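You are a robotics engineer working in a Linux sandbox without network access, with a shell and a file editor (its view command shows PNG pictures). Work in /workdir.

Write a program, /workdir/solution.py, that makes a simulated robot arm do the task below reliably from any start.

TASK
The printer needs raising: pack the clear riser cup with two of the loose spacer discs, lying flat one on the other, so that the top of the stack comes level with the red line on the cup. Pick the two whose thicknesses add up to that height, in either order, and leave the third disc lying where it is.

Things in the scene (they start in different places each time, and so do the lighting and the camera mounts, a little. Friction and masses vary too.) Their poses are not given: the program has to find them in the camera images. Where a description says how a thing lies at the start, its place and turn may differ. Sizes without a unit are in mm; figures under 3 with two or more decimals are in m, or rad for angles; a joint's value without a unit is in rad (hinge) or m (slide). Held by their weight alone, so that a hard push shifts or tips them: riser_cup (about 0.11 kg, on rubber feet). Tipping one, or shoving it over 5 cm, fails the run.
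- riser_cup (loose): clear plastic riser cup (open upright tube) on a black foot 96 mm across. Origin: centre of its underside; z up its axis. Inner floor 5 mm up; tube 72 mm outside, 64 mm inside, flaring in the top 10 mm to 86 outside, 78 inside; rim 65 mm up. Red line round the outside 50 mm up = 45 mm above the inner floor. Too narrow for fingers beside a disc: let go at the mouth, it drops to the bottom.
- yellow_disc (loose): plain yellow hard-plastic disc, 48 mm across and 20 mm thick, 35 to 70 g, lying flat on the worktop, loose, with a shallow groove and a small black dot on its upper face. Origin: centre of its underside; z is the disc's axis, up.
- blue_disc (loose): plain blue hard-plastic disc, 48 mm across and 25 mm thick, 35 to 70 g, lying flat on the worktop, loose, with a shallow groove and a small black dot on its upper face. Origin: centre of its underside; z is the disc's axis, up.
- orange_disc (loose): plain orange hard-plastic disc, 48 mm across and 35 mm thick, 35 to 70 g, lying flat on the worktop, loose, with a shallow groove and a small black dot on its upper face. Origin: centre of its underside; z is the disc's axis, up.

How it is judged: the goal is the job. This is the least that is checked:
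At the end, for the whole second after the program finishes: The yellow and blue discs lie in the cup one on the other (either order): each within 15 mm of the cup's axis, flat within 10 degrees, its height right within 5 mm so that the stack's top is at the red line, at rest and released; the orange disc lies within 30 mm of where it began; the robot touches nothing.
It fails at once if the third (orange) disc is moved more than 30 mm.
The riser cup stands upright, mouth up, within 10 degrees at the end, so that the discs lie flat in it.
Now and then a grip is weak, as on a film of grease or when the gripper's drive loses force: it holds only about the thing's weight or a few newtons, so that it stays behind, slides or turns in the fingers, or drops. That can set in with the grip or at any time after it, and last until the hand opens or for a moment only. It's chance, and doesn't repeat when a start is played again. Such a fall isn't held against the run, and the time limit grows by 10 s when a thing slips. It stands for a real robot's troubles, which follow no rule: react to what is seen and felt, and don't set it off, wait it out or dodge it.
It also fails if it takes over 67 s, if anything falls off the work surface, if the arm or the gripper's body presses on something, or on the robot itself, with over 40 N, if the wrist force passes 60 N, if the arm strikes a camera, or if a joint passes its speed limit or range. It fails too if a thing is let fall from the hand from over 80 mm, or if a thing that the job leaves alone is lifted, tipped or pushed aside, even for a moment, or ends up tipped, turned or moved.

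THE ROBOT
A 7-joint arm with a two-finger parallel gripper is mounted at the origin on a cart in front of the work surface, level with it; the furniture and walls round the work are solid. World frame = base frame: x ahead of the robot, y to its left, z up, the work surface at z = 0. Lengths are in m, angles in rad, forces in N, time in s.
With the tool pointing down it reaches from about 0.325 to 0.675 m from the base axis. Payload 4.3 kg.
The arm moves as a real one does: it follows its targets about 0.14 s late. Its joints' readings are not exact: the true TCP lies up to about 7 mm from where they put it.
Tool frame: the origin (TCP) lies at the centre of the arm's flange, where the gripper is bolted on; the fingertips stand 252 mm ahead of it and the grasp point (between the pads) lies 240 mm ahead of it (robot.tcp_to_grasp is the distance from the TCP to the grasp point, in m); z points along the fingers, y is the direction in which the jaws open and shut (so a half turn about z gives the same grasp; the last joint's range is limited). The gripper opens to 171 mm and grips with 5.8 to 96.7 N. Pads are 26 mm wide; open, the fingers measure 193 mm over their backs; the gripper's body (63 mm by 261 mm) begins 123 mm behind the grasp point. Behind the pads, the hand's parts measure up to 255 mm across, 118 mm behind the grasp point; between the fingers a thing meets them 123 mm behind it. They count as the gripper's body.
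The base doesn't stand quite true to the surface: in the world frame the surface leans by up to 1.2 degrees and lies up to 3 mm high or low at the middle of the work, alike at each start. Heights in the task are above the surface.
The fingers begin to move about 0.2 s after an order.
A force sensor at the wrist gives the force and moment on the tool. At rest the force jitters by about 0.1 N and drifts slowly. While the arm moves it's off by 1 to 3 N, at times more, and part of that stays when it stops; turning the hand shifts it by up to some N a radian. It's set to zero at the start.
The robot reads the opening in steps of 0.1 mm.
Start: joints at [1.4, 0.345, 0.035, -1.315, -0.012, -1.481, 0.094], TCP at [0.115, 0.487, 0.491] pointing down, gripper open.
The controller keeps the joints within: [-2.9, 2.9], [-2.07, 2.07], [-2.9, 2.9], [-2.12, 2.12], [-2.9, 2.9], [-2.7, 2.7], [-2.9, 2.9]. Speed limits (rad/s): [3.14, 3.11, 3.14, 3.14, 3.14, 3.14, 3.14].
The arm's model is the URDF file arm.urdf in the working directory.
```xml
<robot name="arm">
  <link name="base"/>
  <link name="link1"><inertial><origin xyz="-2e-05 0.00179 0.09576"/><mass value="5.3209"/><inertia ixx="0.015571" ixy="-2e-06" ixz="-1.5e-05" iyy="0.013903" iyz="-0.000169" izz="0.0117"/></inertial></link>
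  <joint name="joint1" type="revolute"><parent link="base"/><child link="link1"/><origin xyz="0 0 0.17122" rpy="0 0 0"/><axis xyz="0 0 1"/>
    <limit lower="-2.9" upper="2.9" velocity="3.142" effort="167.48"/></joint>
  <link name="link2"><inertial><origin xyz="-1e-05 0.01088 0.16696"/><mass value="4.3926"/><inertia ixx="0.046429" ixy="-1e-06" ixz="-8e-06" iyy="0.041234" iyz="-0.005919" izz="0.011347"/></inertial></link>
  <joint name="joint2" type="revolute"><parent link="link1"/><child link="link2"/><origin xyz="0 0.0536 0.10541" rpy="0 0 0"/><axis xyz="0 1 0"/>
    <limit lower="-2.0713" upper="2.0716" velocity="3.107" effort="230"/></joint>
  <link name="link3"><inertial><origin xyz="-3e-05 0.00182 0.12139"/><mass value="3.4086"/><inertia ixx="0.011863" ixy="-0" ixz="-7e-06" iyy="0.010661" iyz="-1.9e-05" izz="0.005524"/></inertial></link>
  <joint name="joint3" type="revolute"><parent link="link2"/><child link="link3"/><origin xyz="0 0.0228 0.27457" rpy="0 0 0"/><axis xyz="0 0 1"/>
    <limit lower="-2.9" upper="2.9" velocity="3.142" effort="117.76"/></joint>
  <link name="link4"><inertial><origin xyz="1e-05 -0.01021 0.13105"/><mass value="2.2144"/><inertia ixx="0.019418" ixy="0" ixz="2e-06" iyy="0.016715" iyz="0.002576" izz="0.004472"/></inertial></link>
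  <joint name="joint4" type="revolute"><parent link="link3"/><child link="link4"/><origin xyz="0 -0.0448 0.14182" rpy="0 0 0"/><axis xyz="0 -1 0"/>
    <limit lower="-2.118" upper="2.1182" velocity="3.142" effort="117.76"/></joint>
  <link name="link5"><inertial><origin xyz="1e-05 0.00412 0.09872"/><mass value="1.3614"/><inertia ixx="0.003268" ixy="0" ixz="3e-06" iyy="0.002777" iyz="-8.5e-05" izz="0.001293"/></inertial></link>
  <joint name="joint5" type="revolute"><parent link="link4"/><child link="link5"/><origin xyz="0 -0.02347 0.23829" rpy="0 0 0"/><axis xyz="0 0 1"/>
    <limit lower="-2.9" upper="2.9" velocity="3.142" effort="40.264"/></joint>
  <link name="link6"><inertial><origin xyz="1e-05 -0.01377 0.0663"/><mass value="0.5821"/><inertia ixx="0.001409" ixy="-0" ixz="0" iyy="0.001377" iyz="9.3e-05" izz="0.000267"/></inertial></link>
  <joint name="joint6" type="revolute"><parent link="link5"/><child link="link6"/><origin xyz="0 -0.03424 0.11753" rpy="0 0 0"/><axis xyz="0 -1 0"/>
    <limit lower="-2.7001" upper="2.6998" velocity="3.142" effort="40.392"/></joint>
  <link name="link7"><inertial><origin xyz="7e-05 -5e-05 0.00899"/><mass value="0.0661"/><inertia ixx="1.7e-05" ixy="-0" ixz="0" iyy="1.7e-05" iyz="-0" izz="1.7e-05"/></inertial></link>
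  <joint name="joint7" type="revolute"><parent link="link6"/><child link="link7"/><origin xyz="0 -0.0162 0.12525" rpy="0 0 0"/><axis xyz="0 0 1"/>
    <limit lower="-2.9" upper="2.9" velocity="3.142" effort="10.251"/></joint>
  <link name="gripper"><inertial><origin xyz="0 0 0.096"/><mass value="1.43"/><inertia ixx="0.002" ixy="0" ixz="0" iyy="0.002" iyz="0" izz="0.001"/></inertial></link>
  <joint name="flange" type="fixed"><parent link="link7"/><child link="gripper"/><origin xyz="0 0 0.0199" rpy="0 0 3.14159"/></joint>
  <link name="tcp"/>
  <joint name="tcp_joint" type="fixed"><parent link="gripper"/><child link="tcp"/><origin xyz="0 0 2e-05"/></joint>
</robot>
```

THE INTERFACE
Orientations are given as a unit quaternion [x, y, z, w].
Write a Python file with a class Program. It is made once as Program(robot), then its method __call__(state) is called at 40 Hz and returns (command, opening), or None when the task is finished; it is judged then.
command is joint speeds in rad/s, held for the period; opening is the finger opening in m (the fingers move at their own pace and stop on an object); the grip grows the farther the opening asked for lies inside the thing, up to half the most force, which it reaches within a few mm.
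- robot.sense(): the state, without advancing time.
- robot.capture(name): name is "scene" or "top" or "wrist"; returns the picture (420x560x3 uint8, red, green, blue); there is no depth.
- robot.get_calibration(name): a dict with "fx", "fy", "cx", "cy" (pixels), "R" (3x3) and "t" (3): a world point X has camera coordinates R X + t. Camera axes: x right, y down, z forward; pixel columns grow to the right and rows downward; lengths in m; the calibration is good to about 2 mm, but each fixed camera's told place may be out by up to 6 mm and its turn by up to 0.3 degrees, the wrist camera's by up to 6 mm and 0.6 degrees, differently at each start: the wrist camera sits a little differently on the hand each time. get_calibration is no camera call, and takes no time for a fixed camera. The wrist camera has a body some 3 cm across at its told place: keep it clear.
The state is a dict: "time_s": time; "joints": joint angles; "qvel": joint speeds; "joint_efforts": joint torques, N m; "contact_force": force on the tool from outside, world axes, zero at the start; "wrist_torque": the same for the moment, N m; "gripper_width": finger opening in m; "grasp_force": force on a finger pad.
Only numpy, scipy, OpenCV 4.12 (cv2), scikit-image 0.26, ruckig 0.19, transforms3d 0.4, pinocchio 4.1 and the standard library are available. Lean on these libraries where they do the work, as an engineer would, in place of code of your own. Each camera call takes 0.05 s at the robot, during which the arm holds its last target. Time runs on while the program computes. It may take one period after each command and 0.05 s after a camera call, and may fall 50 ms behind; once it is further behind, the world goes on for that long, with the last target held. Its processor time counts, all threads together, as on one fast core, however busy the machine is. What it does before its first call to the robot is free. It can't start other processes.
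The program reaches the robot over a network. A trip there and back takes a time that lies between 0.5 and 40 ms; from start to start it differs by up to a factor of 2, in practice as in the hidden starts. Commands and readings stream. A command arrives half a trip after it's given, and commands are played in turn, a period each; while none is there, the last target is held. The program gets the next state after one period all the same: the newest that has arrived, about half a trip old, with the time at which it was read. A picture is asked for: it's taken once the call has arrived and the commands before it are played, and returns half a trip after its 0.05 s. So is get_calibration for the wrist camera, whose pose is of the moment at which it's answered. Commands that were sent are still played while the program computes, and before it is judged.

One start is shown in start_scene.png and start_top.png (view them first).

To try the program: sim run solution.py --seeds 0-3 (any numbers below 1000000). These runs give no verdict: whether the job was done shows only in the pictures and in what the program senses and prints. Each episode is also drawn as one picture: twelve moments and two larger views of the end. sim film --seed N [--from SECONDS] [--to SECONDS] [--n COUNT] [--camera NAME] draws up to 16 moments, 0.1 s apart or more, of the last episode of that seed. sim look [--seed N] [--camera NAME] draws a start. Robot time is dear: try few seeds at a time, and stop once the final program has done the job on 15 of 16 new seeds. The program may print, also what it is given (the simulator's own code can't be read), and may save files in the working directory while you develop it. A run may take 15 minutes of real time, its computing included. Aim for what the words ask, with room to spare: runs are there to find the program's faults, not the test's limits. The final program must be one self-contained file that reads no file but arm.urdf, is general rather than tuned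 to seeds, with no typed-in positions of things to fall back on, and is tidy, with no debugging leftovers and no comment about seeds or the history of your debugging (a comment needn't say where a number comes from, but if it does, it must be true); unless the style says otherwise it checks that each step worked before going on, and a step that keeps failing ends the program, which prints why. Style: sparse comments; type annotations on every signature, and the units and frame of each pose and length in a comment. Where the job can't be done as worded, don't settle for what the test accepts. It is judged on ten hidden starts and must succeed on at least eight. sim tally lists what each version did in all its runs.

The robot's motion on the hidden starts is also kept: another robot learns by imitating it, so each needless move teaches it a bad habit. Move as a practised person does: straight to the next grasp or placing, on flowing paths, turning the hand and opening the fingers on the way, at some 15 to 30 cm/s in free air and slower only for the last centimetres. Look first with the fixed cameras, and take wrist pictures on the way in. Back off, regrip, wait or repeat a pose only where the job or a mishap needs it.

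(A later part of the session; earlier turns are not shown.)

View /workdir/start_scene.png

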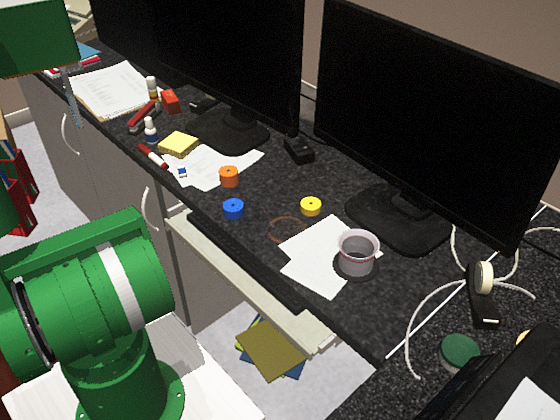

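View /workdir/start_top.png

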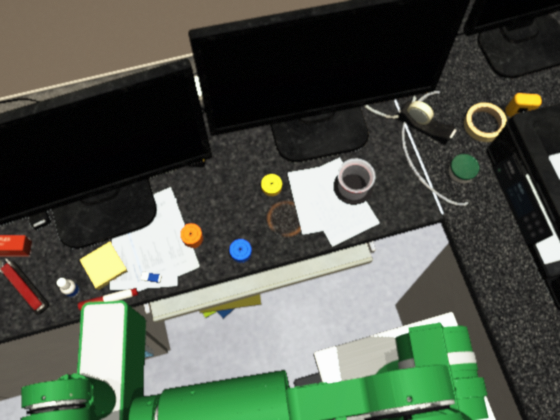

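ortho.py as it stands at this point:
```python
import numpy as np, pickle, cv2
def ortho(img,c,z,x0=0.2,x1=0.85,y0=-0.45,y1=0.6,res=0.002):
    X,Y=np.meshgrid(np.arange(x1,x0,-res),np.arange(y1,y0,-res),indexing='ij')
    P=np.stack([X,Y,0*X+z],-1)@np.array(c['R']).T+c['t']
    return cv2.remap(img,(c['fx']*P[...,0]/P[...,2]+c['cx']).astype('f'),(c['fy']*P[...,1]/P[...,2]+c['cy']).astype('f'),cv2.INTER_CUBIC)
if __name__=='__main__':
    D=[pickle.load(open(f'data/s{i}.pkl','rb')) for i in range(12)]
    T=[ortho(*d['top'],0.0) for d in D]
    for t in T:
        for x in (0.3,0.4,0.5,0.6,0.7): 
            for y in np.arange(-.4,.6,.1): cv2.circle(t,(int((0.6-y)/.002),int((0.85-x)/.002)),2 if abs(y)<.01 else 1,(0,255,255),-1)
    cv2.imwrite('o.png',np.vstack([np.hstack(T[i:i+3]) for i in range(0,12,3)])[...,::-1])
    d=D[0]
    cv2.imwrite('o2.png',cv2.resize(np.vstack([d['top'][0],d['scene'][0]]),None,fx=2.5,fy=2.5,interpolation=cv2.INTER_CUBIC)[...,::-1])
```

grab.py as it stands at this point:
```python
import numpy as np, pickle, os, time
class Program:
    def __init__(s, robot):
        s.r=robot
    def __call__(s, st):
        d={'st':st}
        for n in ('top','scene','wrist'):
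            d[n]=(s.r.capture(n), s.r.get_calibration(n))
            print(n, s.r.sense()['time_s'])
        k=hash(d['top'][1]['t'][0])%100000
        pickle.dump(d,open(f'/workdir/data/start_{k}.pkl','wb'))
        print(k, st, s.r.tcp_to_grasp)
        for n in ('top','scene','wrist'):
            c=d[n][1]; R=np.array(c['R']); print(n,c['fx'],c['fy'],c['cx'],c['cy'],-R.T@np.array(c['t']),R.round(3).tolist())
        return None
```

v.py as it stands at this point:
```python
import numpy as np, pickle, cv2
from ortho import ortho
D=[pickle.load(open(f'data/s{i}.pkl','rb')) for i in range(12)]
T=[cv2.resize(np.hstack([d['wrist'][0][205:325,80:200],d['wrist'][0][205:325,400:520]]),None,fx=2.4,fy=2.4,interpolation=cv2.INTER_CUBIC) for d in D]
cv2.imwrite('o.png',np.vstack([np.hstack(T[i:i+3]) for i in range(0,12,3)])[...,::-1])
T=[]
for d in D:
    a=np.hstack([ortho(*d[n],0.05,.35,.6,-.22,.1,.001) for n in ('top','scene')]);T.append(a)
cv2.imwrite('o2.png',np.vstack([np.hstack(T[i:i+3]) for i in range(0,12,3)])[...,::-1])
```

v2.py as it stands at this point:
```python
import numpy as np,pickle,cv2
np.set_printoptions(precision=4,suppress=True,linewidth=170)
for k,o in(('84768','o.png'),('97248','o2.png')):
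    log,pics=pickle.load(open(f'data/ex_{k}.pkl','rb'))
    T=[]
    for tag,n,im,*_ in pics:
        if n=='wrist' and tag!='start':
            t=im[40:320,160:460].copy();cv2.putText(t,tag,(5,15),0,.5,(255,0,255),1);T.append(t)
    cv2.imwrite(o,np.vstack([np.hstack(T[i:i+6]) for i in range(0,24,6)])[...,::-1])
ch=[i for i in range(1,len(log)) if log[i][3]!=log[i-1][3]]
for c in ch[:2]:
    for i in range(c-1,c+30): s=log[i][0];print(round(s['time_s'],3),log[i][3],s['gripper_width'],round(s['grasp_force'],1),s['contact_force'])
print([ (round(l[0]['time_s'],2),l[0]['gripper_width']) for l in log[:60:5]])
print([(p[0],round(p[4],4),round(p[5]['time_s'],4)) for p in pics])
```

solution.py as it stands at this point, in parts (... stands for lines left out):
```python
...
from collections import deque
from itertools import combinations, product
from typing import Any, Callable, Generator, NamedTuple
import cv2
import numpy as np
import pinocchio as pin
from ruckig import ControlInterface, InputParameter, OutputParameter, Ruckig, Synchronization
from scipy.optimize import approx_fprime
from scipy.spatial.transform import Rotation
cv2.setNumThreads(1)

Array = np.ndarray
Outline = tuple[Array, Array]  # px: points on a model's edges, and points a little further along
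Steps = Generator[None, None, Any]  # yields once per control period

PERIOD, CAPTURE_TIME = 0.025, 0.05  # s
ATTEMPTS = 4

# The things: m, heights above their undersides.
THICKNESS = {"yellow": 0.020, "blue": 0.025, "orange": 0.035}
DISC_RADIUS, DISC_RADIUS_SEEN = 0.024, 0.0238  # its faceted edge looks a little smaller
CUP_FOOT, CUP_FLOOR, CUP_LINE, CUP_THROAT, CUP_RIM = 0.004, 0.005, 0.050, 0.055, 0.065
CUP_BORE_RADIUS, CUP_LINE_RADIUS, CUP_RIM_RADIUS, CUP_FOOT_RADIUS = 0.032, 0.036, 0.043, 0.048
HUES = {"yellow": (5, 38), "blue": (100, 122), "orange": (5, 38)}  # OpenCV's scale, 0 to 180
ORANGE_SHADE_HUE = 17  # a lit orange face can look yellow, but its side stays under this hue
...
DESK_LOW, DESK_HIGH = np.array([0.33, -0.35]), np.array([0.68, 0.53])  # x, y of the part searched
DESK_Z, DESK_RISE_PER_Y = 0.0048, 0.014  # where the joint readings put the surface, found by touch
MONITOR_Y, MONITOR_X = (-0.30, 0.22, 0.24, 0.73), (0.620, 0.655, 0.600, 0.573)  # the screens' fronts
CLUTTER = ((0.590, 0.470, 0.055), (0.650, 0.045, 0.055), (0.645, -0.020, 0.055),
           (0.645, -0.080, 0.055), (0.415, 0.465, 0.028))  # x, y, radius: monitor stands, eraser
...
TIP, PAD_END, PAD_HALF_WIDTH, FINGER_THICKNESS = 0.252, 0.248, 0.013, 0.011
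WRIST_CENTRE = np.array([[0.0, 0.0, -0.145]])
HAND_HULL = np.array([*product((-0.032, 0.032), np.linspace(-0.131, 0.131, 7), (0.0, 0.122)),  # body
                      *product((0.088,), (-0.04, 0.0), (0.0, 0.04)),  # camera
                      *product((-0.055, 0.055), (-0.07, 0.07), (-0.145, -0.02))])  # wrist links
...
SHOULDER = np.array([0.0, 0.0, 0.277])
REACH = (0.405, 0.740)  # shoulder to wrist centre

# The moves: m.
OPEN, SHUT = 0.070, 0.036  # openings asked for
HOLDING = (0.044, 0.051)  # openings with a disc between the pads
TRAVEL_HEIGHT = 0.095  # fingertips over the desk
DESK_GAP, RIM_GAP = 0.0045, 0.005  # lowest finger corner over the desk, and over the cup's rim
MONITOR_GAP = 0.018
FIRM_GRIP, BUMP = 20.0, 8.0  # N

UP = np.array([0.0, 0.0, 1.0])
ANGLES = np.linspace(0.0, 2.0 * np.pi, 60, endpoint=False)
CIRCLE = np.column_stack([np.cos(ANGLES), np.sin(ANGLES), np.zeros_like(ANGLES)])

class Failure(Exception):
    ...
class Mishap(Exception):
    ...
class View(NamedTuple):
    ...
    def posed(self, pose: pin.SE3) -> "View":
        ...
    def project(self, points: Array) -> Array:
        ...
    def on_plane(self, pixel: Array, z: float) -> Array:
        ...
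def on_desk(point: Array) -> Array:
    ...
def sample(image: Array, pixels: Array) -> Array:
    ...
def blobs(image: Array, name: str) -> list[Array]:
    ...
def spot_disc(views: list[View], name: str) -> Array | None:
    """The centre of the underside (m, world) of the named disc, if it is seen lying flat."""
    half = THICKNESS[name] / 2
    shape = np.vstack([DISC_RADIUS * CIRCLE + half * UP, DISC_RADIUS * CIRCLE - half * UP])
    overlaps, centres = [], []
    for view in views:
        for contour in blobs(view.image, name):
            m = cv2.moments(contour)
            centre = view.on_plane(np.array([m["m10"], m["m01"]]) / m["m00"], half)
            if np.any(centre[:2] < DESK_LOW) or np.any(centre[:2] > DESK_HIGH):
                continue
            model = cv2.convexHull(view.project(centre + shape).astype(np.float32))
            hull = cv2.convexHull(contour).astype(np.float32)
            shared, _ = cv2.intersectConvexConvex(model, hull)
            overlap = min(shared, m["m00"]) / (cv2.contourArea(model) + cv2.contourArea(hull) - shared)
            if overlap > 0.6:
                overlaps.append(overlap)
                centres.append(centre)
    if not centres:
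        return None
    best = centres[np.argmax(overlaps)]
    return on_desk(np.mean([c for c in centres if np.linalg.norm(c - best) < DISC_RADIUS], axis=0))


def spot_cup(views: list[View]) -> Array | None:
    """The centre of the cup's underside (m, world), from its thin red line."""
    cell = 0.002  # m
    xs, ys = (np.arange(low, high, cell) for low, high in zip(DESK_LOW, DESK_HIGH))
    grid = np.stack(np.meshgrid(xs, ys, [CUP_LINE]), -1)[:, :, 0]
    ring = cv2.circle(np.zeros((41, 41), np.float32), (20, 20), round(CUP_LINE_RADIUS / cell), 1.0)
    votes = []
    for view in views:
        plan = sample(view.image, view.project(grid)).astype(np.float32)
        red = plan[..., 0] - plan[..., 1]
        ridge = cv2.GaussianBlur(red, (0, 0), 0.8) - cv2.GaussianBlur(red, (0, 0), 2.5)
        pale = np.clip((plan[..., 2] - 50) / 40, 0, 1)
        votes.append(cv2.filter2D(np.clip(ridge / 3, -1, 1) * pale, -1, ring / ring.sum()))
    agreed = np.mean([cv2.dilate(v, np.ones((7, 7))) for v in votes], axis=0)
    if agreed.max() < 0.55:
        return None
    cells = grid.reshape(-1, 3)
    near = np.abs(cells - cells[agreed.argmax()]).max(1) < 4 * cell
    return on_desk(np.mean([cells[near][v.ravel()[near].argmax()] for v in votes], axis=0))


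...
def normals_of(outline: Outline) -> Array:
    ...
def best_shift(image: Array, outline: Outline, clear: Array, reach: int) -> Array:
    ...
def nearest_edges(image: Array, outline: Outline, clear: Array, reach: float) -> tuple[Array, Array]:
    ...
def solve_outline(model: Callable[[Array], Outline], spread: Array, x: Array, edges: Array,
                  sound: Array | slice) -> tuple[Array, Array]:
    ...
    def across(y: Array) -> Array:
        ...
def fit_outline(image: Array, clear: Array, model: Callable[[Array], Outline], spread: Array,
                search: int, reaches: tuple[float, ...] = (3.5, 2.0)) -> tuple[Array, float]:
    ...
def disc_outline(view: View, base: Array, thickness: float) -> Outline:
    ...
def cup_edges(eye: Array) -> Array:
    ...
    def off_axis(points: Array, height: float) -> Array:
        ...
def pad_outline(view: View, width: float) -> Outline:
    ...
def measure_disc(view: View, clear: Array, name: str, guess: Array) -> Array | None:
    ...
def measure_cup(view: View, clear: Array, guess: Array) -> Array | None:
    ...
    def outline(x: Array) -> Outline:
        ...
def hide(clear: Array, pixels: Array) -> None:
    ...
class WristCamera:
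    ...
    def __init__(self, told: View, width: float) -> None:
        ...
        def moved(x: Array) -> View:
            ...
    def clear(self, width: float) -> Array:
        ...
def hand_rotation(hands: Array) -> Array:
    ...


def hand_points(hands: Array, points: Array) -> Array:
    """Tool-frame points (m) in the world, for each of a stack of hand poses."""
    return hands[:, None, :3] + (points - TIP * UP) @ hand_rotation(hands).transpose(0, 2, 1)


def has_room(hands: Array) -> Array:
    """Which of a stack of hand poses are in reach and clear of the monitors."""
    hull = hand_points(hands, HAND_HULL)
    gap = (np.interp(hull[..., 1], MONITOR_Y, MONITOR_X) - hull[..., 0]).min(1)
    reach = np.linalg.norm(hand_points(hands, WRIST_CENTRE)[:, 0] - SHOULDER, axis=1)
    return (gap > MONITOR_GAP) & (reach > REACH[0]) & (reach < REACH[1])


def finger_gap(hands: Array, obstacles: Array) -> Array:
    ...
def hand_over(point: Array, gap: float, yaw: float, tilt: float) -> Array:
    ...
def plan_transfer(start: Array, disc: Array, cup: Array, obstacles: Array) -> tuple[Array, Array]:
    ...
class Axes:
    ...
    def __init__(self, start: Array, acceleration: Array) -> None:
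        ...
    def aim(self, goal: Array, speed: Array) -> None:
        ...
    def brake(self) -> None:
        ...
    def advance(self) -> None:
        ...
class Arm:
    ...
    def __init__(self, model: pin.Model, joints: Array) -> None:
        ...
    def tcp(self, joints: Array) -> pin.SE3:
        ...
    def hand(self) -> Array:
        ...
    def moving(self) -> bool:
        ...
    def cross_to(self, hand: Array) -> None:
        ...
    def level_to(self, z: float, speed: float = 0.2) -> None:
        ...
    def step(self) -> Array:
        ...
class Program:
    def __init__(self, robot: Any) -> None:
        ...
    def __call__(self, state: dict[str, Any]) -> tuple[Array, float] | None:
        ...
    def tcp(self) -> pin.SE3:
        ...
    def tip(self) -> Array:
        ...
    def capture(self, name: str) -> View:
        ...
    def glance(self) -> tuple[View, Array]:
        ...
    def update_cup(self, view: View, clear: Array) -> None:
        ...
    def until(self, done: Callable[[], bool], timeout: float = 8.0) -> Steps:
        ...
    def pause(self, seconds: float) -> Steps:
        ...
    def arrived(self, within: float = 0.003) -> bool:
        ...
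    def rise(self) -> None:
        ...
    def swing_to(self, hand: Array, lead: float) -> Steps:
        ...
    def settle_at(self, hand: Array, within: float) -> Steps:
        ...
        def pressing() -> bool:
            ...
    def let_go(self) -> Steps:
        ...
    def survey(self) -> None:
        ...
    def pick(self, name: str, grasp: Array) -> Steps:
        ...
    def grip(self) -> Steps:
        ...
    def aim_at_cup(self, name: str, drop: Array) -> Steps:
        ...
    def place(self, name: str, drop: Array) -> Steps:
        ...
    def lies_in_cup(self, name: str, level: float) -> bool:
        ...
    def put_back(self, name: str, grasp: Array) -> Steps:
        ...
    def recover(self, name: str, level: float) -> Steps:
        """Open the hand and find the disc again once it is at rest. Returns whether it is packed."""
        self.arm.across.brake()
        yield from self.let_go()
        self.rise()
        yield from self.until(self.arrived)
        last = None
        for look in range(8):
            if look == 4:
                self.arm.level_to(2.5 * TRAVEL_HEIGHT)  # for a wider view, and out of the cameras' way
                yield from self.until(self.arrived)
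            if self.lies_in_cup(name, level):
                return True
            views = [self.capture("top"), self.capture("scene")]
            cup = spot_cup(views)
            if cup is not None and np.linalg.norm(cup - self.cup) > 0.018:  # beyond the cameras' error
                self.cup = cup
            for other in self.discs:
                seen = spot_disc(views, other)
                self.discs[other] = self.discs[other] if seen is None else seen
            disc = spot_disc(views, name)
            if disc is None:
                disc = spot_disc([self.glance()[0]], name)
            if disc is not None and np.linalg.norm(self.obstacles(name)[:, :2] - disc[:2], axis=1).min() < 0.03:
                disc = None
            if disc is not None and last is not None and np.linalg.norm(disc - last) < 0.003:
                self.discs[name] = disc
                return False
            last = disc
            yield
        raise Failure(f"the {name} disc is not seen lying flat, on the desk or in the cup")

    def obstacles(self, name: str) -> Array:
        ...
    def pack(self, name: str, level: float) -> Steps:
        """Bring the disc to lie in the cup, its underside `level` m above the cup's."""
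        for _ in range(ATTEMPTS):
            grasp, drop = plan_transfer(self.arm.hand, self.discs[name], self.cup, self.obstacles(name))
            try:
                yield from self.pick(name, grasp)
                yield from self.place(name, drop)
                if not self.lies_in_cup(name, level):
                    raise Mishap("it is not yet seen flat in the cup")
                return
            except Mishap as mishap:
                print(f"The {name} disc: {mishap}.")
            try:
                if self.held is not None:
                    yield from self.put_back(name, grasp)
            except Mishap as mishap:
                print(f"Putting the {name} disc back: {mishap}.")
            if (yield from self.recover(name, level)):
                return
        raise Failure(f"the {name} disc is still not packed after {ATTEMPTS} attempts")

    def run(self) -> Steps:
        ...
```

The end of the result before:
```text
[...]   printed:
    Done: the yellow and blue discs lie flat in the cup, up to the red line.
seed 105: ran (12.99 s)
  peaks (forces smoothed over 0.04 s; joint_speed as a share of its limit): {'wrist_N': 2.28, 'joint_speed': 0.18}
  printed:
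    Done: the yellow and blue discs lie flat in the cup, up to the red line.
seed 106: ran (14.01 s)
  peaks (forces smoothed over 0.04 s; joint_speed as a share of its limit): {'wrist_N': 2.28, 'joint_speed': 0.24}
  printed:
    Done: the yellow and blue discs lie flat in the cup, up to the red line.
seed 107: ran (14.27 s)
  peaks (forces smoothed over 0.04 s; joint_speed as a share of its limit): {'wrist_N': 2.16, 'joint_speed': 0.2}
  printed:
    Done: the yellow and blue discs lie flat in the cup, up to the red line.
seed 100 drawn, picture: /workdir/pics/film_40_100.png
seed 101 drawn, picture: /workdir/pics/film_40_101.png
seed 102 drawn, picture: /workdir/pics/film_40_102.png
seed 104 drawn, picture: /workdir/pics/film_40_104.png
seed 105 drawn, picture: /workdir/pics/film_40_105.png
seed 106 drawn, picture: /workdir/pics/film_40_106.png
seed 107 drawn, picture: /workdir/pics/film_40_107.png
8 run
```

```bash
cd /workdir; (sim run grab.py --seeds 103; sim run grab.py --seeds 16-45) > g.txt; python - <<'E'
import re,os
for s,k in re.findall(r"seed (\d+): ran.*?\n\s+(\d+) \{'time_s",open('g.txt').read(),re.S): os.rename(f'data/start_{k}.pkl',f'data/s{s}.pkl')
E
cat > t7.py <<'E'
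from solution import *
import pickle,glob,p1
from ortho import ortho
np.set_printoptions(precision=0,suppress=True,linewidth=170)
def mk(im,c): return View(im,np.array([c['fx'],c['fy']]),np.array([c['cx'],c['cy']]),pin.SE3(np.array(c['R']),np.array(c['t'])).inverse())
grid=np.stack(np.meshgrid(*(np.arange(a,b,.002) for a,b in zip(DESK_LOW,DESK_HIGH)),[CUP_LINE],indexing='ij'),-1)[:,:,0];T=[]
model=pin.buildModelFromUrdf('arm.urdf')
for i in [103,*range(12),*range(16,46)]:
    d=pickle.load(open(f'data/s{i}.pkl','rb'));V=[mk(*d[n]) for n in('top','scene')];o=f'{i:3d} '
    w=mk(*d['wrist']);WristCamera(w.posed(Arm(model,d['st']['joints']).tcp(d['st']['joints']).actInv(w.pose)),.1708)
    for n in THICKNESS:
        r=[spot_disc(v,n) for v in(V,V[:1],V[1:])];o+=f"{n[0]} {None if r[0] is None else r[0][:2]*1e3} "+('-T' if r[1] is None else '-S' if r[2] is None else f'{np.linalg.norm(r[1]-r[2])*1e3:2.0f}')+' '
    c=spot_cup(V);o+=f'cup {None if c is None else c[:2]*1e3}';m=1
    for v in V:
        s=p1.ring_votes(v,grid);k=np.unravel_index(s.argmax(),s.shape);b=s.max();m=min(m,b);s[max(k[0]-15,0):k[0]+15,max(0,k[1]-15):k[1]+15]=0;o+=f' {grid[k][:2]*1e3} {b:.2f}/{s.max():.2f}'
    print(o)
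    if c is None or m<.55:T.append(np.hstack([ortho(*d[n],0.05,.33,.63,-.25,.45,.001) for n in('top','scene')]))
cv2.imwrite('o.png',np.vstack(T[:4])[...,::-1])
E
python t7.py
```

View /workdir/o.png

```text
103 y [561. 311.] 15 b [422.  10.] 17 o [500. 187.] 15 cup None [ 436. -124.] 0.98/0.47 [ 434. -144.] 0.79/0.60
  0 y [498. 333.]  9 b [536. 212.]  7 o [493.  95.]  5 cup [425. -49.] [426. -50.] 0.98/0.33 [424. -48.] 0.88/0.32
  1 y [443. 337.]  7 b [543. 370.]  7 o [438. 146.]  8 cup [494.  25.] [490.  28.] 1.00/0.44 [498.  22.] 0.82/0.33
  2 y [539. 162.] 12 b [565. 278.] 12 o [456. 383.] 15 cup [496. -91.] [500. -94.] 0.98/0.34 [492. -88.] 0.69/0.32
  3 y [451. 210.]  9 b [410. 354.]  8 o [445.  71.]  9 cup [431. -55.] [432. -58.] 0.98/0.36 [430. -52.] 0.69/0.32
  4 y [530.  14.]  5 b [500. 324.]  8 o [437. 370.] 10 cup [425. -96.] [422. -96.] 0.99/0.25 [428. -96.] 0.76/0.32
  5 y [494. 319.]  6 b [466.  83.]  5 o [427. 217.]  6 cup [ 479. -132.] [ 476. -132.] 0.98/0.42 [ 482. -132.] 0.72/0.41
  6 y [517. 226.] -S b [541. 122.] 12 o [450. 169.] -S cup [458.  30.] [456.  26.] 1.00/0.42 [460.  34.] 0.84/0.26
  7 y [514. 231.]  6 b [432. 174.]  6 o [486. 102.]  6 cup [451. -73.] [454. -72.] 0.98/0.22 [448. -74.] 0.69/0.21
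  8 y [418.  67.]  8 b [463. 328.]  8 o [477. 212.]  9 cup [494. -90.] [490. -90.] 1.00/0.35 [498. -90.] 0.77/0.33
  9 y [480. 358.] 17 b [409. 267.] 13 o [549. 106.] -S cup [478.  29.] [480.  26.] 0.99/0.22 [476.  32.] 0.67/0.22
 10 y [417. 314.] 14 b [408. 127.] 10 o [470.  72.] 11 cup [485. -69.] [482. -70.] 1.00/0.36 [488. -68.] 0.84/0.35
 11 y [437.  97.]  2 b [512. 281.]  1 o [394. 211.]  2 cup [ 451. -137.] [ 450. -136.] 0.96/0.37 [ 452. -138.] 0.82/0.31
 16 y [492. 332.] 12 b [583. 230.] 11 o [433. 114.] 11 cup [ 480. -137.] [ 478. -140.] 0.94/0.42 [ 482. -134.] 0.64/0.22
 17 y [503.  79.] 10 b [555. 302.]  9 o [434. 245.] 10 cup [ 483. -103.] [ 478. -104.] 1.00/0.31 [ 488. -102.] 0.83/0.32
 18 y [521.  -3.] -S b [489. 340.]  4 o [482. 261.]  4 cup [437. -68.] [436. -64.] 1.00/0.37 [438. -72.] 0.82/0.33
 19 y [435. 301.] 12 b [481. 372.] 14 o [411. 148.] 12 cup [453.  57.] [458.  60.] 0.98/0.43 [448.  54.] 0.91/0.34
 20 y [457.   6.]  6 b [506. 328.]  8 o [454. 173.]  9 cup [ 452. -155.] [ 452. -156.] 0.91/0.39 [ 452. -154.] 0.72/0.31
 21 y [493. 231.] -S b [474.  35.]  5 o [422. 194.] -S cup [452. -64.] [452. -64.] 0.93/0.45 [452.  10.] 0.63/0.62
 22 y [495. 356.]  9 b [476.  86.]  7 o [471. 255.]  8 cup [486. -35.] [488. -36.] 0.92/0.47 [484. -34.] 0.82/0.43
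 23 y [488. 190.] 10 b [506. 299.] 13 o [441. 350.] 13 cup [ 446. -145.] [ 446. -148.] 0.82/0.45 [ 446. -142.] 0.72/0.35
 24 y [494.  71.]  7 b [420. 283.]  6 o [501. 357.]  8 cup [439. -85.] [438. -80.] 0.88/0.23 [440. -90.] 0.63/0.25
 25 y [470. 339.]  4 b [471. 246.]  4 o [433.  43.]  5 cup [492. -68.] [492. -64.] 0.97/0.31 [492. -72.] 0.80/0.31
 26 y [536. 331.]  5 b [476. 437.]  7 o [495. 105.]  3 cup [ 453. -137.] [ 452. -138.] 0.98/0.48 [ 454. -136.] 0.82/0.48
 27 y [495. 123.]  7 b [414. 338.]  8 o [492. 378.]  8 cup [497. -27.] [500. -28.] 0.98/0.29 [494. -26.] 0.68/0.29
 28 y [481. 215.]  5 b [417. 286.]  3 o [527. 135.]  7 cup [ 438. -101.] [440. -98.] 0.93/0.31 [ 436. -104.] 0.81/0.24
 29 y [454. 129.] 12 b [524. 213.] 13 o [453. 306.] 11 cup [ 512. -119.] [ 506. -114.] 1.00/0.32 [ 518. -124.] 0.85/0.48
 30 y [427. 337.] 13 b [518. 193.] 11 o [464. 270.] 12 cup [ 485. -115.] [ 480. -116.] 1.00/0.47 [ 490. -114.] 0.80/0.27
 31 y [539. 359.] 12 b [525. 162.]  8 o [499.  86.]  8 cup [483. -23.] [486. -24.] 0.94/0.29 [480. -22.] 0.73/0.28
 32 y [424. 183.] 10 b [446. 313.] 10 o [511. 226.] 11 cup [452.  60.] [454.  64.] 0.92/0.32 [450.  56.] 0.77/0.27
 33 y [546. 291.]  2 b [585. 222.]  2 o [473. 118.]  2 cup [450. -52.] [450. -50.] 0.96/0.29 [450. -54.] 0.80/0.25
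 34 y [525.  34.]  9 b [475. 321.] 12 o [495. 217.] 12 cup [456. -86.] [454. -90.] 0.98/0.33 [458. -82.] 0.77/0.32
 35 y [466. 315.]  5 b [441.   2.]  6 o [432. 170.]  4 cup [474. -96.] [474. -92.] 0.98/0.49 [ 474. -100.] 0.74/0.66
 36 y [423. 199.] 15 b [506.  45.] 11 o [447. 358.] 18 cup [ 433. -109.] [ 430. -112.] 0.98/0.49 [ 436. -106.] 0.66/0.64
 37 y [458. 225.]  5 b [526. 330.]  5 o [464. 398.]  4 cup [501.   8.] [502.  10.] 1.00/0.29 [500.   6.] 0.93/0.31
 38 y [493.  15.] 11 b [552. 274.] 11 o [475. 221.] 10 cup [ 470. -108.] [ 472. -104.] 0.98/0.28 [ 468. -112.] 0.74/0.19
 39 y [454. 299.]  8 b [439. 127.]  7 o [483. 371.]  8 cup [505. -66.] [502. -66.] 0.99/0.38 [508. -66.] 0.90/0.29
 40 y [479. 202.] 28 b [560. 148.] 26 o [498. 347.] 32 cup [438. -48.] [428. -56.] 0.99/0.22 [444. -42.] 0.66/0.32
 41 y [409. 322.]  9 b [480.  97.]  7 o [507. 197.]  8 cup [504. -55.] [500. -54.] 0.94/0.45 [508. -56.] 0.83/0.46
 42 y [580. 162.]  4 b [422. 254.]  5 o [441. 358.]  6 cup [511. -23.] [510. -24.] 0.95/0.31 [512. -22.] 0.79/0.21
 43 y [496. 326.] 15 b [487. -24.] -S o [447. 393.] 20 cup [ 441. -113.] [ 440. -114.] 0.96/0.50 [ 442. -112.] 0.77/0.56
 44 y [486. 303.]  8 b [473. 102.]  6 o [428. 385.] 13 cup [441.  -1.] [440.  -2.] 0.99/0.43 [442.   0.] 0.71/0.39
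 45 y [425. 268.] 22 b [574. 204.] 20 o [509.  94.] 18 cup [ 479. -138.] [ 484. -144.] 0.99/0.47 [ 474. -132.] 0.83/0.35
```

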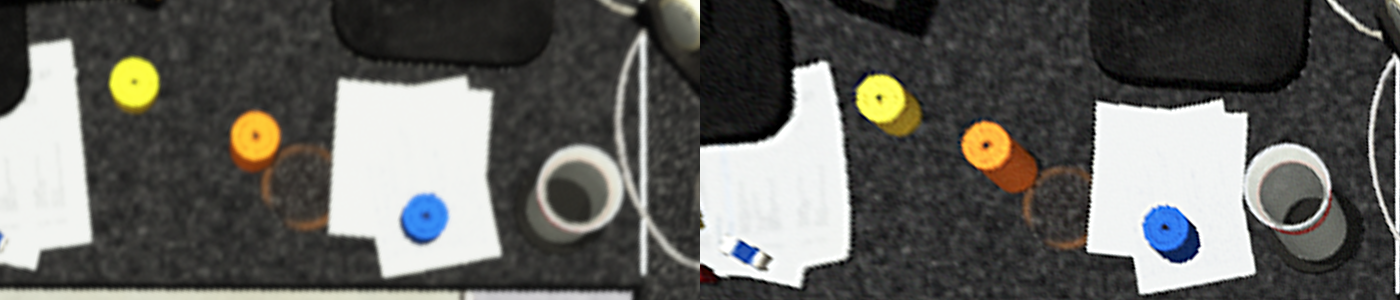

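```bash
cd /workdir; python - <<'E'
s=open('solution.py').read()
def rep(a,b):
    global s
    assert s.count(a)==1,a
    s=s.replace(a,b)
rep("ATTEMPTS = 4\n","ATTEMPTS = 4\nCAMERA_SPREAD = 0.036  # m: how far apart two cameras may put the same thing\n")
rep("np.linalg.norm(c - best) < DISC_RADIUS]","np.linalg.norm(c - best) < CAMERA_SPREAD]")
a=s.index('    agreed = np.mean(');b=s.index('    return on_desk(np.mean([cells[near]')
s=s[:a]+'''    reach = round(CAMERA_SPREAD / 2 / cell)
    agreed = np.mean([cv2.dilate(v, None, iterations=reach) for v in votes], axis=0)
    if agreed.max() < 0.62:
        return None
    cells = grid.reshape(-1, 3)
    near = np.abs(cells - cells[agreed.argmax()]).max(1) < (reach + 0.5) * cell
'''+s[b:]
rep('''> 0.018:  # beyond the cameras' error
                self.cup = cup''','''> CAMERA_SPREAD / 2:
                self.cup, self.cup_is_rough = cup, True''')
rep('''def has_room(hands: Array) -> Array:
    """Which of a stack of hand poses are in reach and clear of the monitors."""''','''def has_room(hands: Array, margin: float = MONITOR_GAP) -> Array:
    """Which of a stack of hand poses are in reach and clear of the monitors by a margin (m)."""''')
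rep("(gap > MONITOR_GAP)","(gap > margin)")
rep("MONITOR_GAP = 0.018","MONITOR_GAP = 0.020")
a=s.index('    def pick(');b=s.index('    def grip(')
s=s[:a]+'''    def plan(self, name: str) -> tuple[Array, Array]:
        return plan_transfer(self.arm.hand, self.discs[name], self.cup, self.obstacles(name))

    def approach(self, name: str, grasp: Array) -> Steps:
        """Come down over the disc, measuring it on the way. Returns the corrected hand pose."""
        self.opening = OPEN
        yield from self.swing_to(grasp, 0.35)
        self.arm.level_to(grasp[2] + 0.04, 0.12)
        yield from self.until(lambda: self.arm.across.time_left <= 0.1)
        for _ in range(3):
            view, clear = self.glance()
            guess = spot_disc([view], name)
            if guess is None or np.linalg.norm(guess - self.discs[name]) > CAMERA_SPREAD:
                guess = self.discs[name]
            disc = measure_disc(view, clear, name, guess)
            if disc is not None:
                break
            yield from self.pause(0.3)
        else:
            raise Mishap("it is not seen lying flat under the hand")
        error = disc - self.discs[name]  # the fixed cameras misplace the other things much alike
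        self.discs = {other: place + error for other, place in self.discs.items()}
        if self.cup_is_rough:
            self.cup, self.cup_is_rough = self.cup + error, False
        return hand_over(disc, DESK_GAP, *grasp[3:])

    def pick(self, name: str, grasp: Array) -> Steps:
        yield from self.settle_at(grasp, 0.008)
        yield from self.grip()
        self.held = self.tcp.actInv(self.discs[name]) * (1, 0, 1)  # the jaws have centred it

'''+s[b:]
rep('''plan_transfer(self.arm.hand, self.discs[name], self.cup, self.obstacles(name))
            try:
''','''self.plan(name)
            try:
                grasp = yield from self.approach(name, grasp)
                if not has_room(grasp[None], 0.6 * MONITOR_GAP)[0]:
                    grasp, drop = self.plan(name)
''')
open('solution.py','w').write(s)
E
python t7.py | awk '{print}' | grep -E "None|^103|^ 40|^ 21|^ 36|^ 35|pads"
cat > t8.py <<'E'
from solution import *
import pickle,time,collections
np.set_printoptions(precision=1,suppress=True,linewidth=170)
model=pin.buildModelFromUrdf('arm.urdf')
def mk(im,c): return View(im,np.array([c['fx'],c['fy']]),np.array([c['cx'],c['cy']]),pin.SE3(np.array(c['R']),np.array(c['t'])).inverse())
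for k in('84768','97248'):
    log,pics=pickle.load(open(f'data/ex_{k}.pkl','rb'));rs=[]
    for tag,n,im,cal,t0,st in pics:
        if n!='wrist':continue
        tcp=Arm(model,st['joints']).tcp(st['joints']);v=mk(im,cal)
        if tag=='start':W=WristCamera(v.posed(tcp.actInv(v.pose)),.1708);continue
        if 'mv' in tag: continue
        v=v.posed(tcp*W.view.pose);u=v.project(np.array([.601,.278,.123])).astype(int)
        if 20<u[0]<540 and 20<u[1]<280:
            w=im[u[1]-20:u[1]+20,u[0]-20:u[0]+20].astype('f');r=cv2.GaussianBlur(w[...,0]-w[...,2],(0,0),1);j=np.unravel_index(r.argmax(),r.shape)
            if r.max()>60: o=v.pose.translation;d=v.on_plane(u-20+j[::-1],0)-o;rs.append((o,d/np.linalg.norm(d)))
    print('LED',len(rs),1e3*np.linalg.solve(sum(np.eye(3)-np.outer(r,r) for o,r in rs),sum((np.eye(3)-np.outer(r,r))@o for o,r in rs)))
rng=np.random.default_rng(1);q0=np.array([1.4,.345,.035,-1.315,-.012,-1.481,.094]);R=[];fail=0
for it in range(250):
    cup=on_desk([rng.uniform(.41,.525),rng.uniform(-.17,.07)]);D=[]
    while len(D)<3:
        d=on_desk([rng.uniform(.39,.595),rng.uniform(-.04,.44)])
        if np.hypot(*d[:2])<.665 and np.linalg.norm(d-cup)>.09 and all(np.linalg.norm(d-e)>.072 for e in D) and all(np.hypot(*(d[:2]-c[:2]))>c[2]+.035 for c in CLUTTER):D.append(d)
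    arm=Arm(model,q0);D[:2]=sorted(D[:2],key=lambda d:-np.linalg.norm(d-cup))
    for i in(0,1):
        ob=np.array([(*e[:2],.024) for e in D[i+1:]]+[(*cup[:2],.048),*CLUTTER]);t=time.time()
        try:g,p=plan_transfer(arm.hand,D[i],cup,ob)
        except Failure: print('fail',i,[d[:2]*1e3 for d in D],cup*1e3,np.degrees(arm.hand[3:]));break
        t=time.time()-t;m=[0,0,1]
        def go(c):
            while not c():
                v=arm.step();h=hand_points(arm.hand[None],HAND_HULL)[0]
                m[:]=max(m[0],abs(v).max()),max(m[1],np.linalg.norm(arm.tcp(arm.joints).act(TIP*UP)-arm.hand[:3])),min(m[2],(np.interp(h[:,1],MONITOR_Y,MONITOR_X)-h[:,0]).min())
        for h in(g,p):
            arm.level_to(.1,.1 if arm.hand[2]>.11 else .22);go(lambda:arm.hand[2]>.04);arm.cross_to(h);go(lambda:arm.across.time_left<.3);arm.level_to(h[2],.12);go(lambda:not arm.moving)
        arm.level_to(.1);go(lambda:arm.height.time_left<.2)
        R.append([t*1e3,m[0],m[1]*1e3,m[2]*1e3,*np.degrees([g[3],g[4],p[3]])])
print('ms speed ikerr gap yaw tilt dropyaw');print(np.percentile(R,[0,5,50,95,100],axis=0))
E
OMP_NUM_THREADS=1 python t8.py
```

```text
103 y [561. 311.] 15 b [422.  10.] 17 o [500. 187.] 15 cup [ 435. -134.] [ 436. -124.] 0.98/0.47 [ 434. -144.] 0.79/0.60
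 21 y [493. 231.] -S b [474.  35.]  5 o [422. 194.] -S cup [452. -64.] [452. -64.] 0.93/0.45 [452.  10.] 0.63/0.62
 35 y [466. 315.]  5 b [441.   2.]  6 o [432. 170.]  4 cup [474. -96.] [474. -92.] 0.98/0.49 [ 474. -100.] 0.74/0.66
 36 y [423. 199.] 15 b [506.  45.] 11 o [447. 358.] 18 cup [ 433. -109.] [ 430. -112.] 0.98/0.49 [ 436. -106.] 0.66/0.64
 40 y [487. 213.] 28 b [552. 138.] 26 o [506. 360.] 32 cup [436. -49.] [428. -56.] 0.99/0.22 [444. -42.] 0.66/0.32
LED 6 [603.4 280.6 124. ]
LED 2 [601.6 283.9 126.4]
fail 1 [array([486.1, 436.9]), array([592.8, 120.1]), array([576.5, 256. ])] [510.7  45.5   5.4] [-0.  4.]
ms speed ikerr gap yaw tilt dropyaw
[[  5.4   0.4   0.   11.7 -60.   -8.  -80. ]
 [  5.5   0.5   0.   20.4 -10.    0.  -50. ]
 [  5.9   0.7   0.   32.9   0.    0.    0. ]
 [  6.4   1.2   0.   97.   10.   20.4   0. ]
 [  7.3   2.2  22.9 137.1  40.   28.   10. ]]
Traceback (most recent call last):
  File "/workdir/t7.py", line 18, in <module>
    cv2.imwrite('o.png',np.vstack(T[:4])[...,::-1])
                        ~~~~~~~~~^^^^^^^
ValueError: need at least one array to concatenate
```

```bash
cd /workdir; sed -i 's/^        R.append(\[t/        if m[1]>.001 or m[0]>1.8 or m[2]<.015: print(it,i,np.array(m)*[1,1e3,1e3],g[:2]*1e3,np.degrees(g[3:]),p[:2]*1e3,np.degrees(p[3]),arm.joints.round(2).tolist())\n&/; s/range(250)/range(500)/' t8.py; OMP_NUM_THREADS=1 python t8.py
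```

```text
LED 6 [603.4 280.6 124. ]
LED 2 [601.6 283.9 126.4]
2 1 [ 1.  19.9 25. ] [590.9 307.9] [ 0. 28.] [ 498.7 -105.6] -50.0 [0.26, 0.28, -0.1, -2.09, -0.7, -0.63, 1.59]
46 0 [ 0.8 17.3 24.6] [575.1 312. ] [ 0. 24.] [494.8 -95.2] -40.0 [0.19, 0.24, -0.08, -2.08, -0.52, -0.59, 1.22]
83 0 [ 2.2 11.7 24.1] [588.9 277.2] [30. 28.] [ 421.9 -105.2] -80.0 [0.38, 0.32, -0.12, -2.02, -0.57, -0.93, 2.04]
91 1 [ 2.   0.  37.2] [545.2 180.9] [0. 8.] [466.6  61.5] 0.0 [0.27, 0.28, -0.03, -1.86, -0.03, -0.87, 0.27]
92 1 [ 1.9  0.  42.8] [515.   83.7] [0. 0.] [432.9 -35.5] 0.0 [0.04, 0.31, -0.03, -1.79, 0.01, -1.04, 0.01]
95 0 [ 0.9 22.9 27.9] [589.1 288.5] [ 0. 28.] [ 498.7 -141.2] -50.0 [0.18, 0.28, -0.11, -2.09, -0.7, -0.58, 1.5]
95 1 [ 1.4  1.7 46.6] [466.2 166.9] [0. 0.] [ 496.3 -138.4] 0.0 [-0.15, 0.49, -0.06, -1.52, 0.03, -1.13, -0.22]
fail 1 [array([486.1, 436.9]), array([592.8, 120.1]), array([576.5, 256. ])] [510.7  45.5   5.4] [-0.  4.]
127 1 [ 1.8  0.  33.2] [552.9  51.7] [0. 8.] [440.4 -37.6] 0.0 [0.04, 0.22, -0.03, -1.93, 0.01, -0.85, 0.0]
141 1 [ 1.3 11.  24.2] [594.6 255.3] [ 0. 28.] [417.   37.1] -59.99999999999999 [0.7, 0.28, -0.08, -2.08, -0.59, -0.93, 2.08]
154 1 [ 1.   6.8 32.1] [595.6 186.5] [10. 20.] [470.3 -58.8] -40.0 [0.23, 0.21, -0.06, -2.07, -0.41, -0.68, 1.17]
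157 1 [ 1.  21.7 24.1] [593.2 282. ] [ 0. 28.] [448.8 -38.6] -59.99999999999999 [0.5, 0.27, -0.1, -2.09, -0.65, -0.82, 1.91]
184 0 [ 1.  13.8 21. ] [580.6 316.2] [10. 24.] [460.4 -14.4] -50.0 [0.46, 0.24, -0.08, -2.08, -0.56, -0.76, 1.66]
184 1 [ 2.1  0.  92.9] [413.2  86. ] [0. 0.] [458.4 -12. ] 0.0 [0.11, 0.37, -0.06, -1.71, 0.02, -1.06, 0.04]
186 0 [ 1.   2.2 20.1] [551.5 239.7] [ 0. 16.] [417.7  19.2] -50.0 [0.44, 0.18, -0.05, -2.06, -0.35, -0.84, 1.49]
187 0 [ 0.8  4.4 22. ] [579.2 284.1] [ 0. 24.] [471.2 -31.9] -50.0 [0.39, 0.25, -0.07, -2.07, -0.57, -0.75, 1.61]
188 0 [ 1.2 14.5 26.4] [585.2 220.4] [10. 24.] [ 427.3 -166.4] -70.0 [0.14, 0.25, -0.1, -2.08, -0.56, -0.77, 1.66]
201 1 [ 1.8  0.  32.9] [527.1 116.1] [0. 0.] [506.2 -46.2] 0.0 [0.01, 0.47, -0.03, -1.55, 0.01, -1.12, -0.02]
211 0 [ 0.7  0.  11.7] [566.2 184.8] [ 0. 12.] [446.4 -33.2] 0.0 [0.05, 0.18, -0.03, -2.0, -0.0, -0.76, 0.02]
221 0 [ 0.8  3.1 27.7] [570.5 338.2] [ 0. 24.] [500.  -56.6] -40.0 [0.27, 0.25, -0.06, -2.07, -0.55, -0.63, 1.33]
223 1 [ 1.8  0.  48.2] [512.1 121.4] [0. 0.] [ 419.9 -108.8] 0.0 [-0.12, 0.32, -0.05, -1.79, 0.02, -1.04, -0.17]
233 0 [ 0.7  3.3 24.7] [559.4 303.6] [ 0. 20.] [483.9 -45.7] -29.999999999999996 [0.21, 0.21, -0.05, -2.07, -0.36, -0.62, 0.96]
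263 0 [ 0.9 16.2 25.3] [591.3 296. ] [ 0. 28.] [519.9  40.3] -29.999999999999996 [0.51, 0.28, -0.08, -2.09, -0.7, -0.59, 1.51]
276 0 [ 1.1 21.5 34.5] [586.6 249.5] [10. 28.] [506.3 -13.6] -40.0 [0.45, 0.28, -0.11, -2.09, -0.7, -0.64, 1.6]
276 1 [ 1.5  1.8 48. ] [399.1 156.4] [0. 0.] [503.5 -11.2] 0.0 [0.11, 0.47, -0.07, -1.56, 0.04, -1.12, 0.03]
282 0 [ 0.9  3.1 21. ] [596.  287.6] [ 0. 28.] [ 450.4 -152.5] -70.0 [0.21, 0.3, -0.09, -2.07, -0.67, -0.78, 1.83]
282 1 [ 1.9  0.  72.8] [448.   69.4] [0. 0.] [ 449.1 -149. ] 0.0 [-0.19, 0.4, -0.05, -1.66, 0.02, -1.08, -0.25]
301 1 [ 1.3 16.9 20.9] [574.7 235.1] [10. 24.] [481.4  68.3] -29.999999999999996 [0.56, 0.24, -0.07, -2.09, -0.56, -0.67, 1.44]
303 0 [ 0.7  9.5 22.4] [561.2 312. ] [ 0. 20.] [452.9 -75.3] -50.0 [0.24, 0.21, -0.07, -2.07, -0.44, -0.73, 1.36]
305 0 [ 0.9  3.  21.6] [598.6 229.9] [ 0. 28.] [498.8 -57.2] -50.0 [0.37, 0.29, -0.08, -2.07, -0.69, -0.7, 1.69]
305 1 [ 2.2  0.  52.1] [412.2 -18.9] [0. 0.] [496.5 -54.4] 0.0 [0.01, 0.46, -0.05, -1.58, 0.02, -1.11, -0.04]
311 0 [ 0.7 14.  29.9] [573.1 251.5] [ 0. 24.] [490.  -29.3] -40.0 [0.36, 0.24, -0.07, -2.08, -0.56, -0.65, 1.41]
314 0 [ 0.6  8.  20.2] [568.1 226.4] [ 0. 20.] [472.3  24.8] -29.999999999999996 [0.41, 0.21, -0.05, -2.07, -0.42, -0.68, 1.18]
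316 0 [ 0.6  0.  14.3] [506.9 201.3] [-10.   0.] [ 488.3 -153.7] -10.0 [-0.21, 0.48, -0.02, -1.54, 0.01, -1.12, -0.06]
333 0 [ 0.8 12.5 21.6] [577.6 320.4] [ 0. 24.] [ 478.3 -123.2] -50.0 [0.16, 0.25, -0.08, -2.08, -0.55, -0.65, 1.38]
336 1 [ 0.8  1.9 30.3] [557.3 239.3] [ 0. 20.] [ 417.6 -125.4] -70.0 [0.16, 0.22, -0.06, -2.06, -0.45, -0.82, 1.62]
339 0 [ 0.8 19.3 28.5] [572.6 284.9] [ 0. 24.] [454.5  -5.3] -50.0 [0.49, 0.24, -0.08, -2.09, -0.56, -0.77, 1.68]
339 1 [ 2.2  0.4 34.4] [539.4  98.9] [0. 4.] [453.   -2.9] 0.0 [0.14, 0.3, -0.05, -1.81, 0.01, -0.96, 0.08]
350 1 [ 2.1  0.  30.5] [542.8  91.7] [0. 4.] [ 478.7 -106.3] 0.0 [-0.11, 0.38, -0.04, -1.7, 0.03, -1.0, -0.16]
369 0 [ 0.7  1.2 22.5] [559.4 345.1] [ 0. 20.] [ 439.2 -113.7] -59.99999999999999 [0.17, 0.22, -0.07, -2.06, -0.45, -0.77, 1.46]
369 1 [ 2.   0.  32.5] [518.1 -23.2] [0. 0.] [ 438.  -111.5] 0.0 [-0.13, 0.35, -0.04, -1.73, 0.01, -1.06, -0.17]
381 1 [ 1.9  0.  28.9] [527.3 165.9] [0. 0.] [469.2 -57.6] 0.0 [-0.0, 0.4, -0.04, -1.67, 0.02, -1.08, -0.05]
397 0 [ 1.1 15.9 25.1] [582.7 198.8] [ 0. 24.] [ 425.6 -124. ] -70.0 [0.25, 0.24, -0.09, -2.08, -0.55, -0.81, 1.76]
407 1 [ 1.1  6.7 24.2] [585.7 189.2] [ 0. 20.] [430.4 -51.6] -59.99999999999999 [0.34, 0.21, -0.06, -2.07, -0.45, -0.82, 1.62]
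433 1 [ 1.2  1.7 20.8] [589.2 294.5] [ 0. 28.] [519.3 -18.1] -40.0 [0.4, 0.3, -0.07, -2.07, -0.7, -0.64, 1.58]
438 1 [ 0.9  7.9 21.8] [566.  276.9] [10. 20.] [ 413.6 -146.1] -70.0 [0.12, 0.21, -0.08, -2.07, -0.45, -0.8, 1.57]
449 0 [ 1.7 25.8 26.7] [590.9 118.2] [-10.  32.] [418.2 -91.5] -80.0 [0.46, 0.35, -0.11, -2.04, -0.63, -0.97, 2.18]
449 1 [ 2.   0.  56.2] [503.9 116.9] [0. 0.] [417.5 -87.2] 0.0 [-0.05, 0.31, -0.07, -1.8, 0.03, -1.03, -0.13]
468 1 [ 1.8  0.  52. ] [458.  236.7] [0. 0.] [426.9  40.3] 0.0 [0.22, 0.3, -0.04, -1.8, 0.01, -1.04, 0.18]
490 1 [ 1.1  8.4 32.2] [584.7 289.4] [ 0. 28.] [466.9 -70.8] -59.99999999999999 [0.39, 0.29, -0.08, -2.08, -0.67, -0.79, 1.84]
496 0 [0.6 0.  9.8] [506.5 207.3] [-10.   0.] [414.8 -87.3] -10.0 [-0.09, 0.29, -0.03, -1.82, 0.01, -1.03, 0.06]
498 1 [ 1.3 13.3 29.4] [563.4 247.1] [-10.  24.] [451.   14.9] -50.0 [0.53, 0.24, -0.07, -2.08, -0.56, -0.8, 1.73]
ms speed ikerr gap yaw tilt dropyaw
[[  5.4   0.4   0.    9.8 -60.   -8.  -80. ]
 [  5.6   0.5   0.   20.6 -10.    0.  -50. ]
 [  6.    0.7   0.   33.4   0.    0.    0. ]
 [  6.4   1.2   0.   98.4  10.   24.    0. ]
 [  7.7   2.2  25.8 138.7  40.   32.   10. ]]
```

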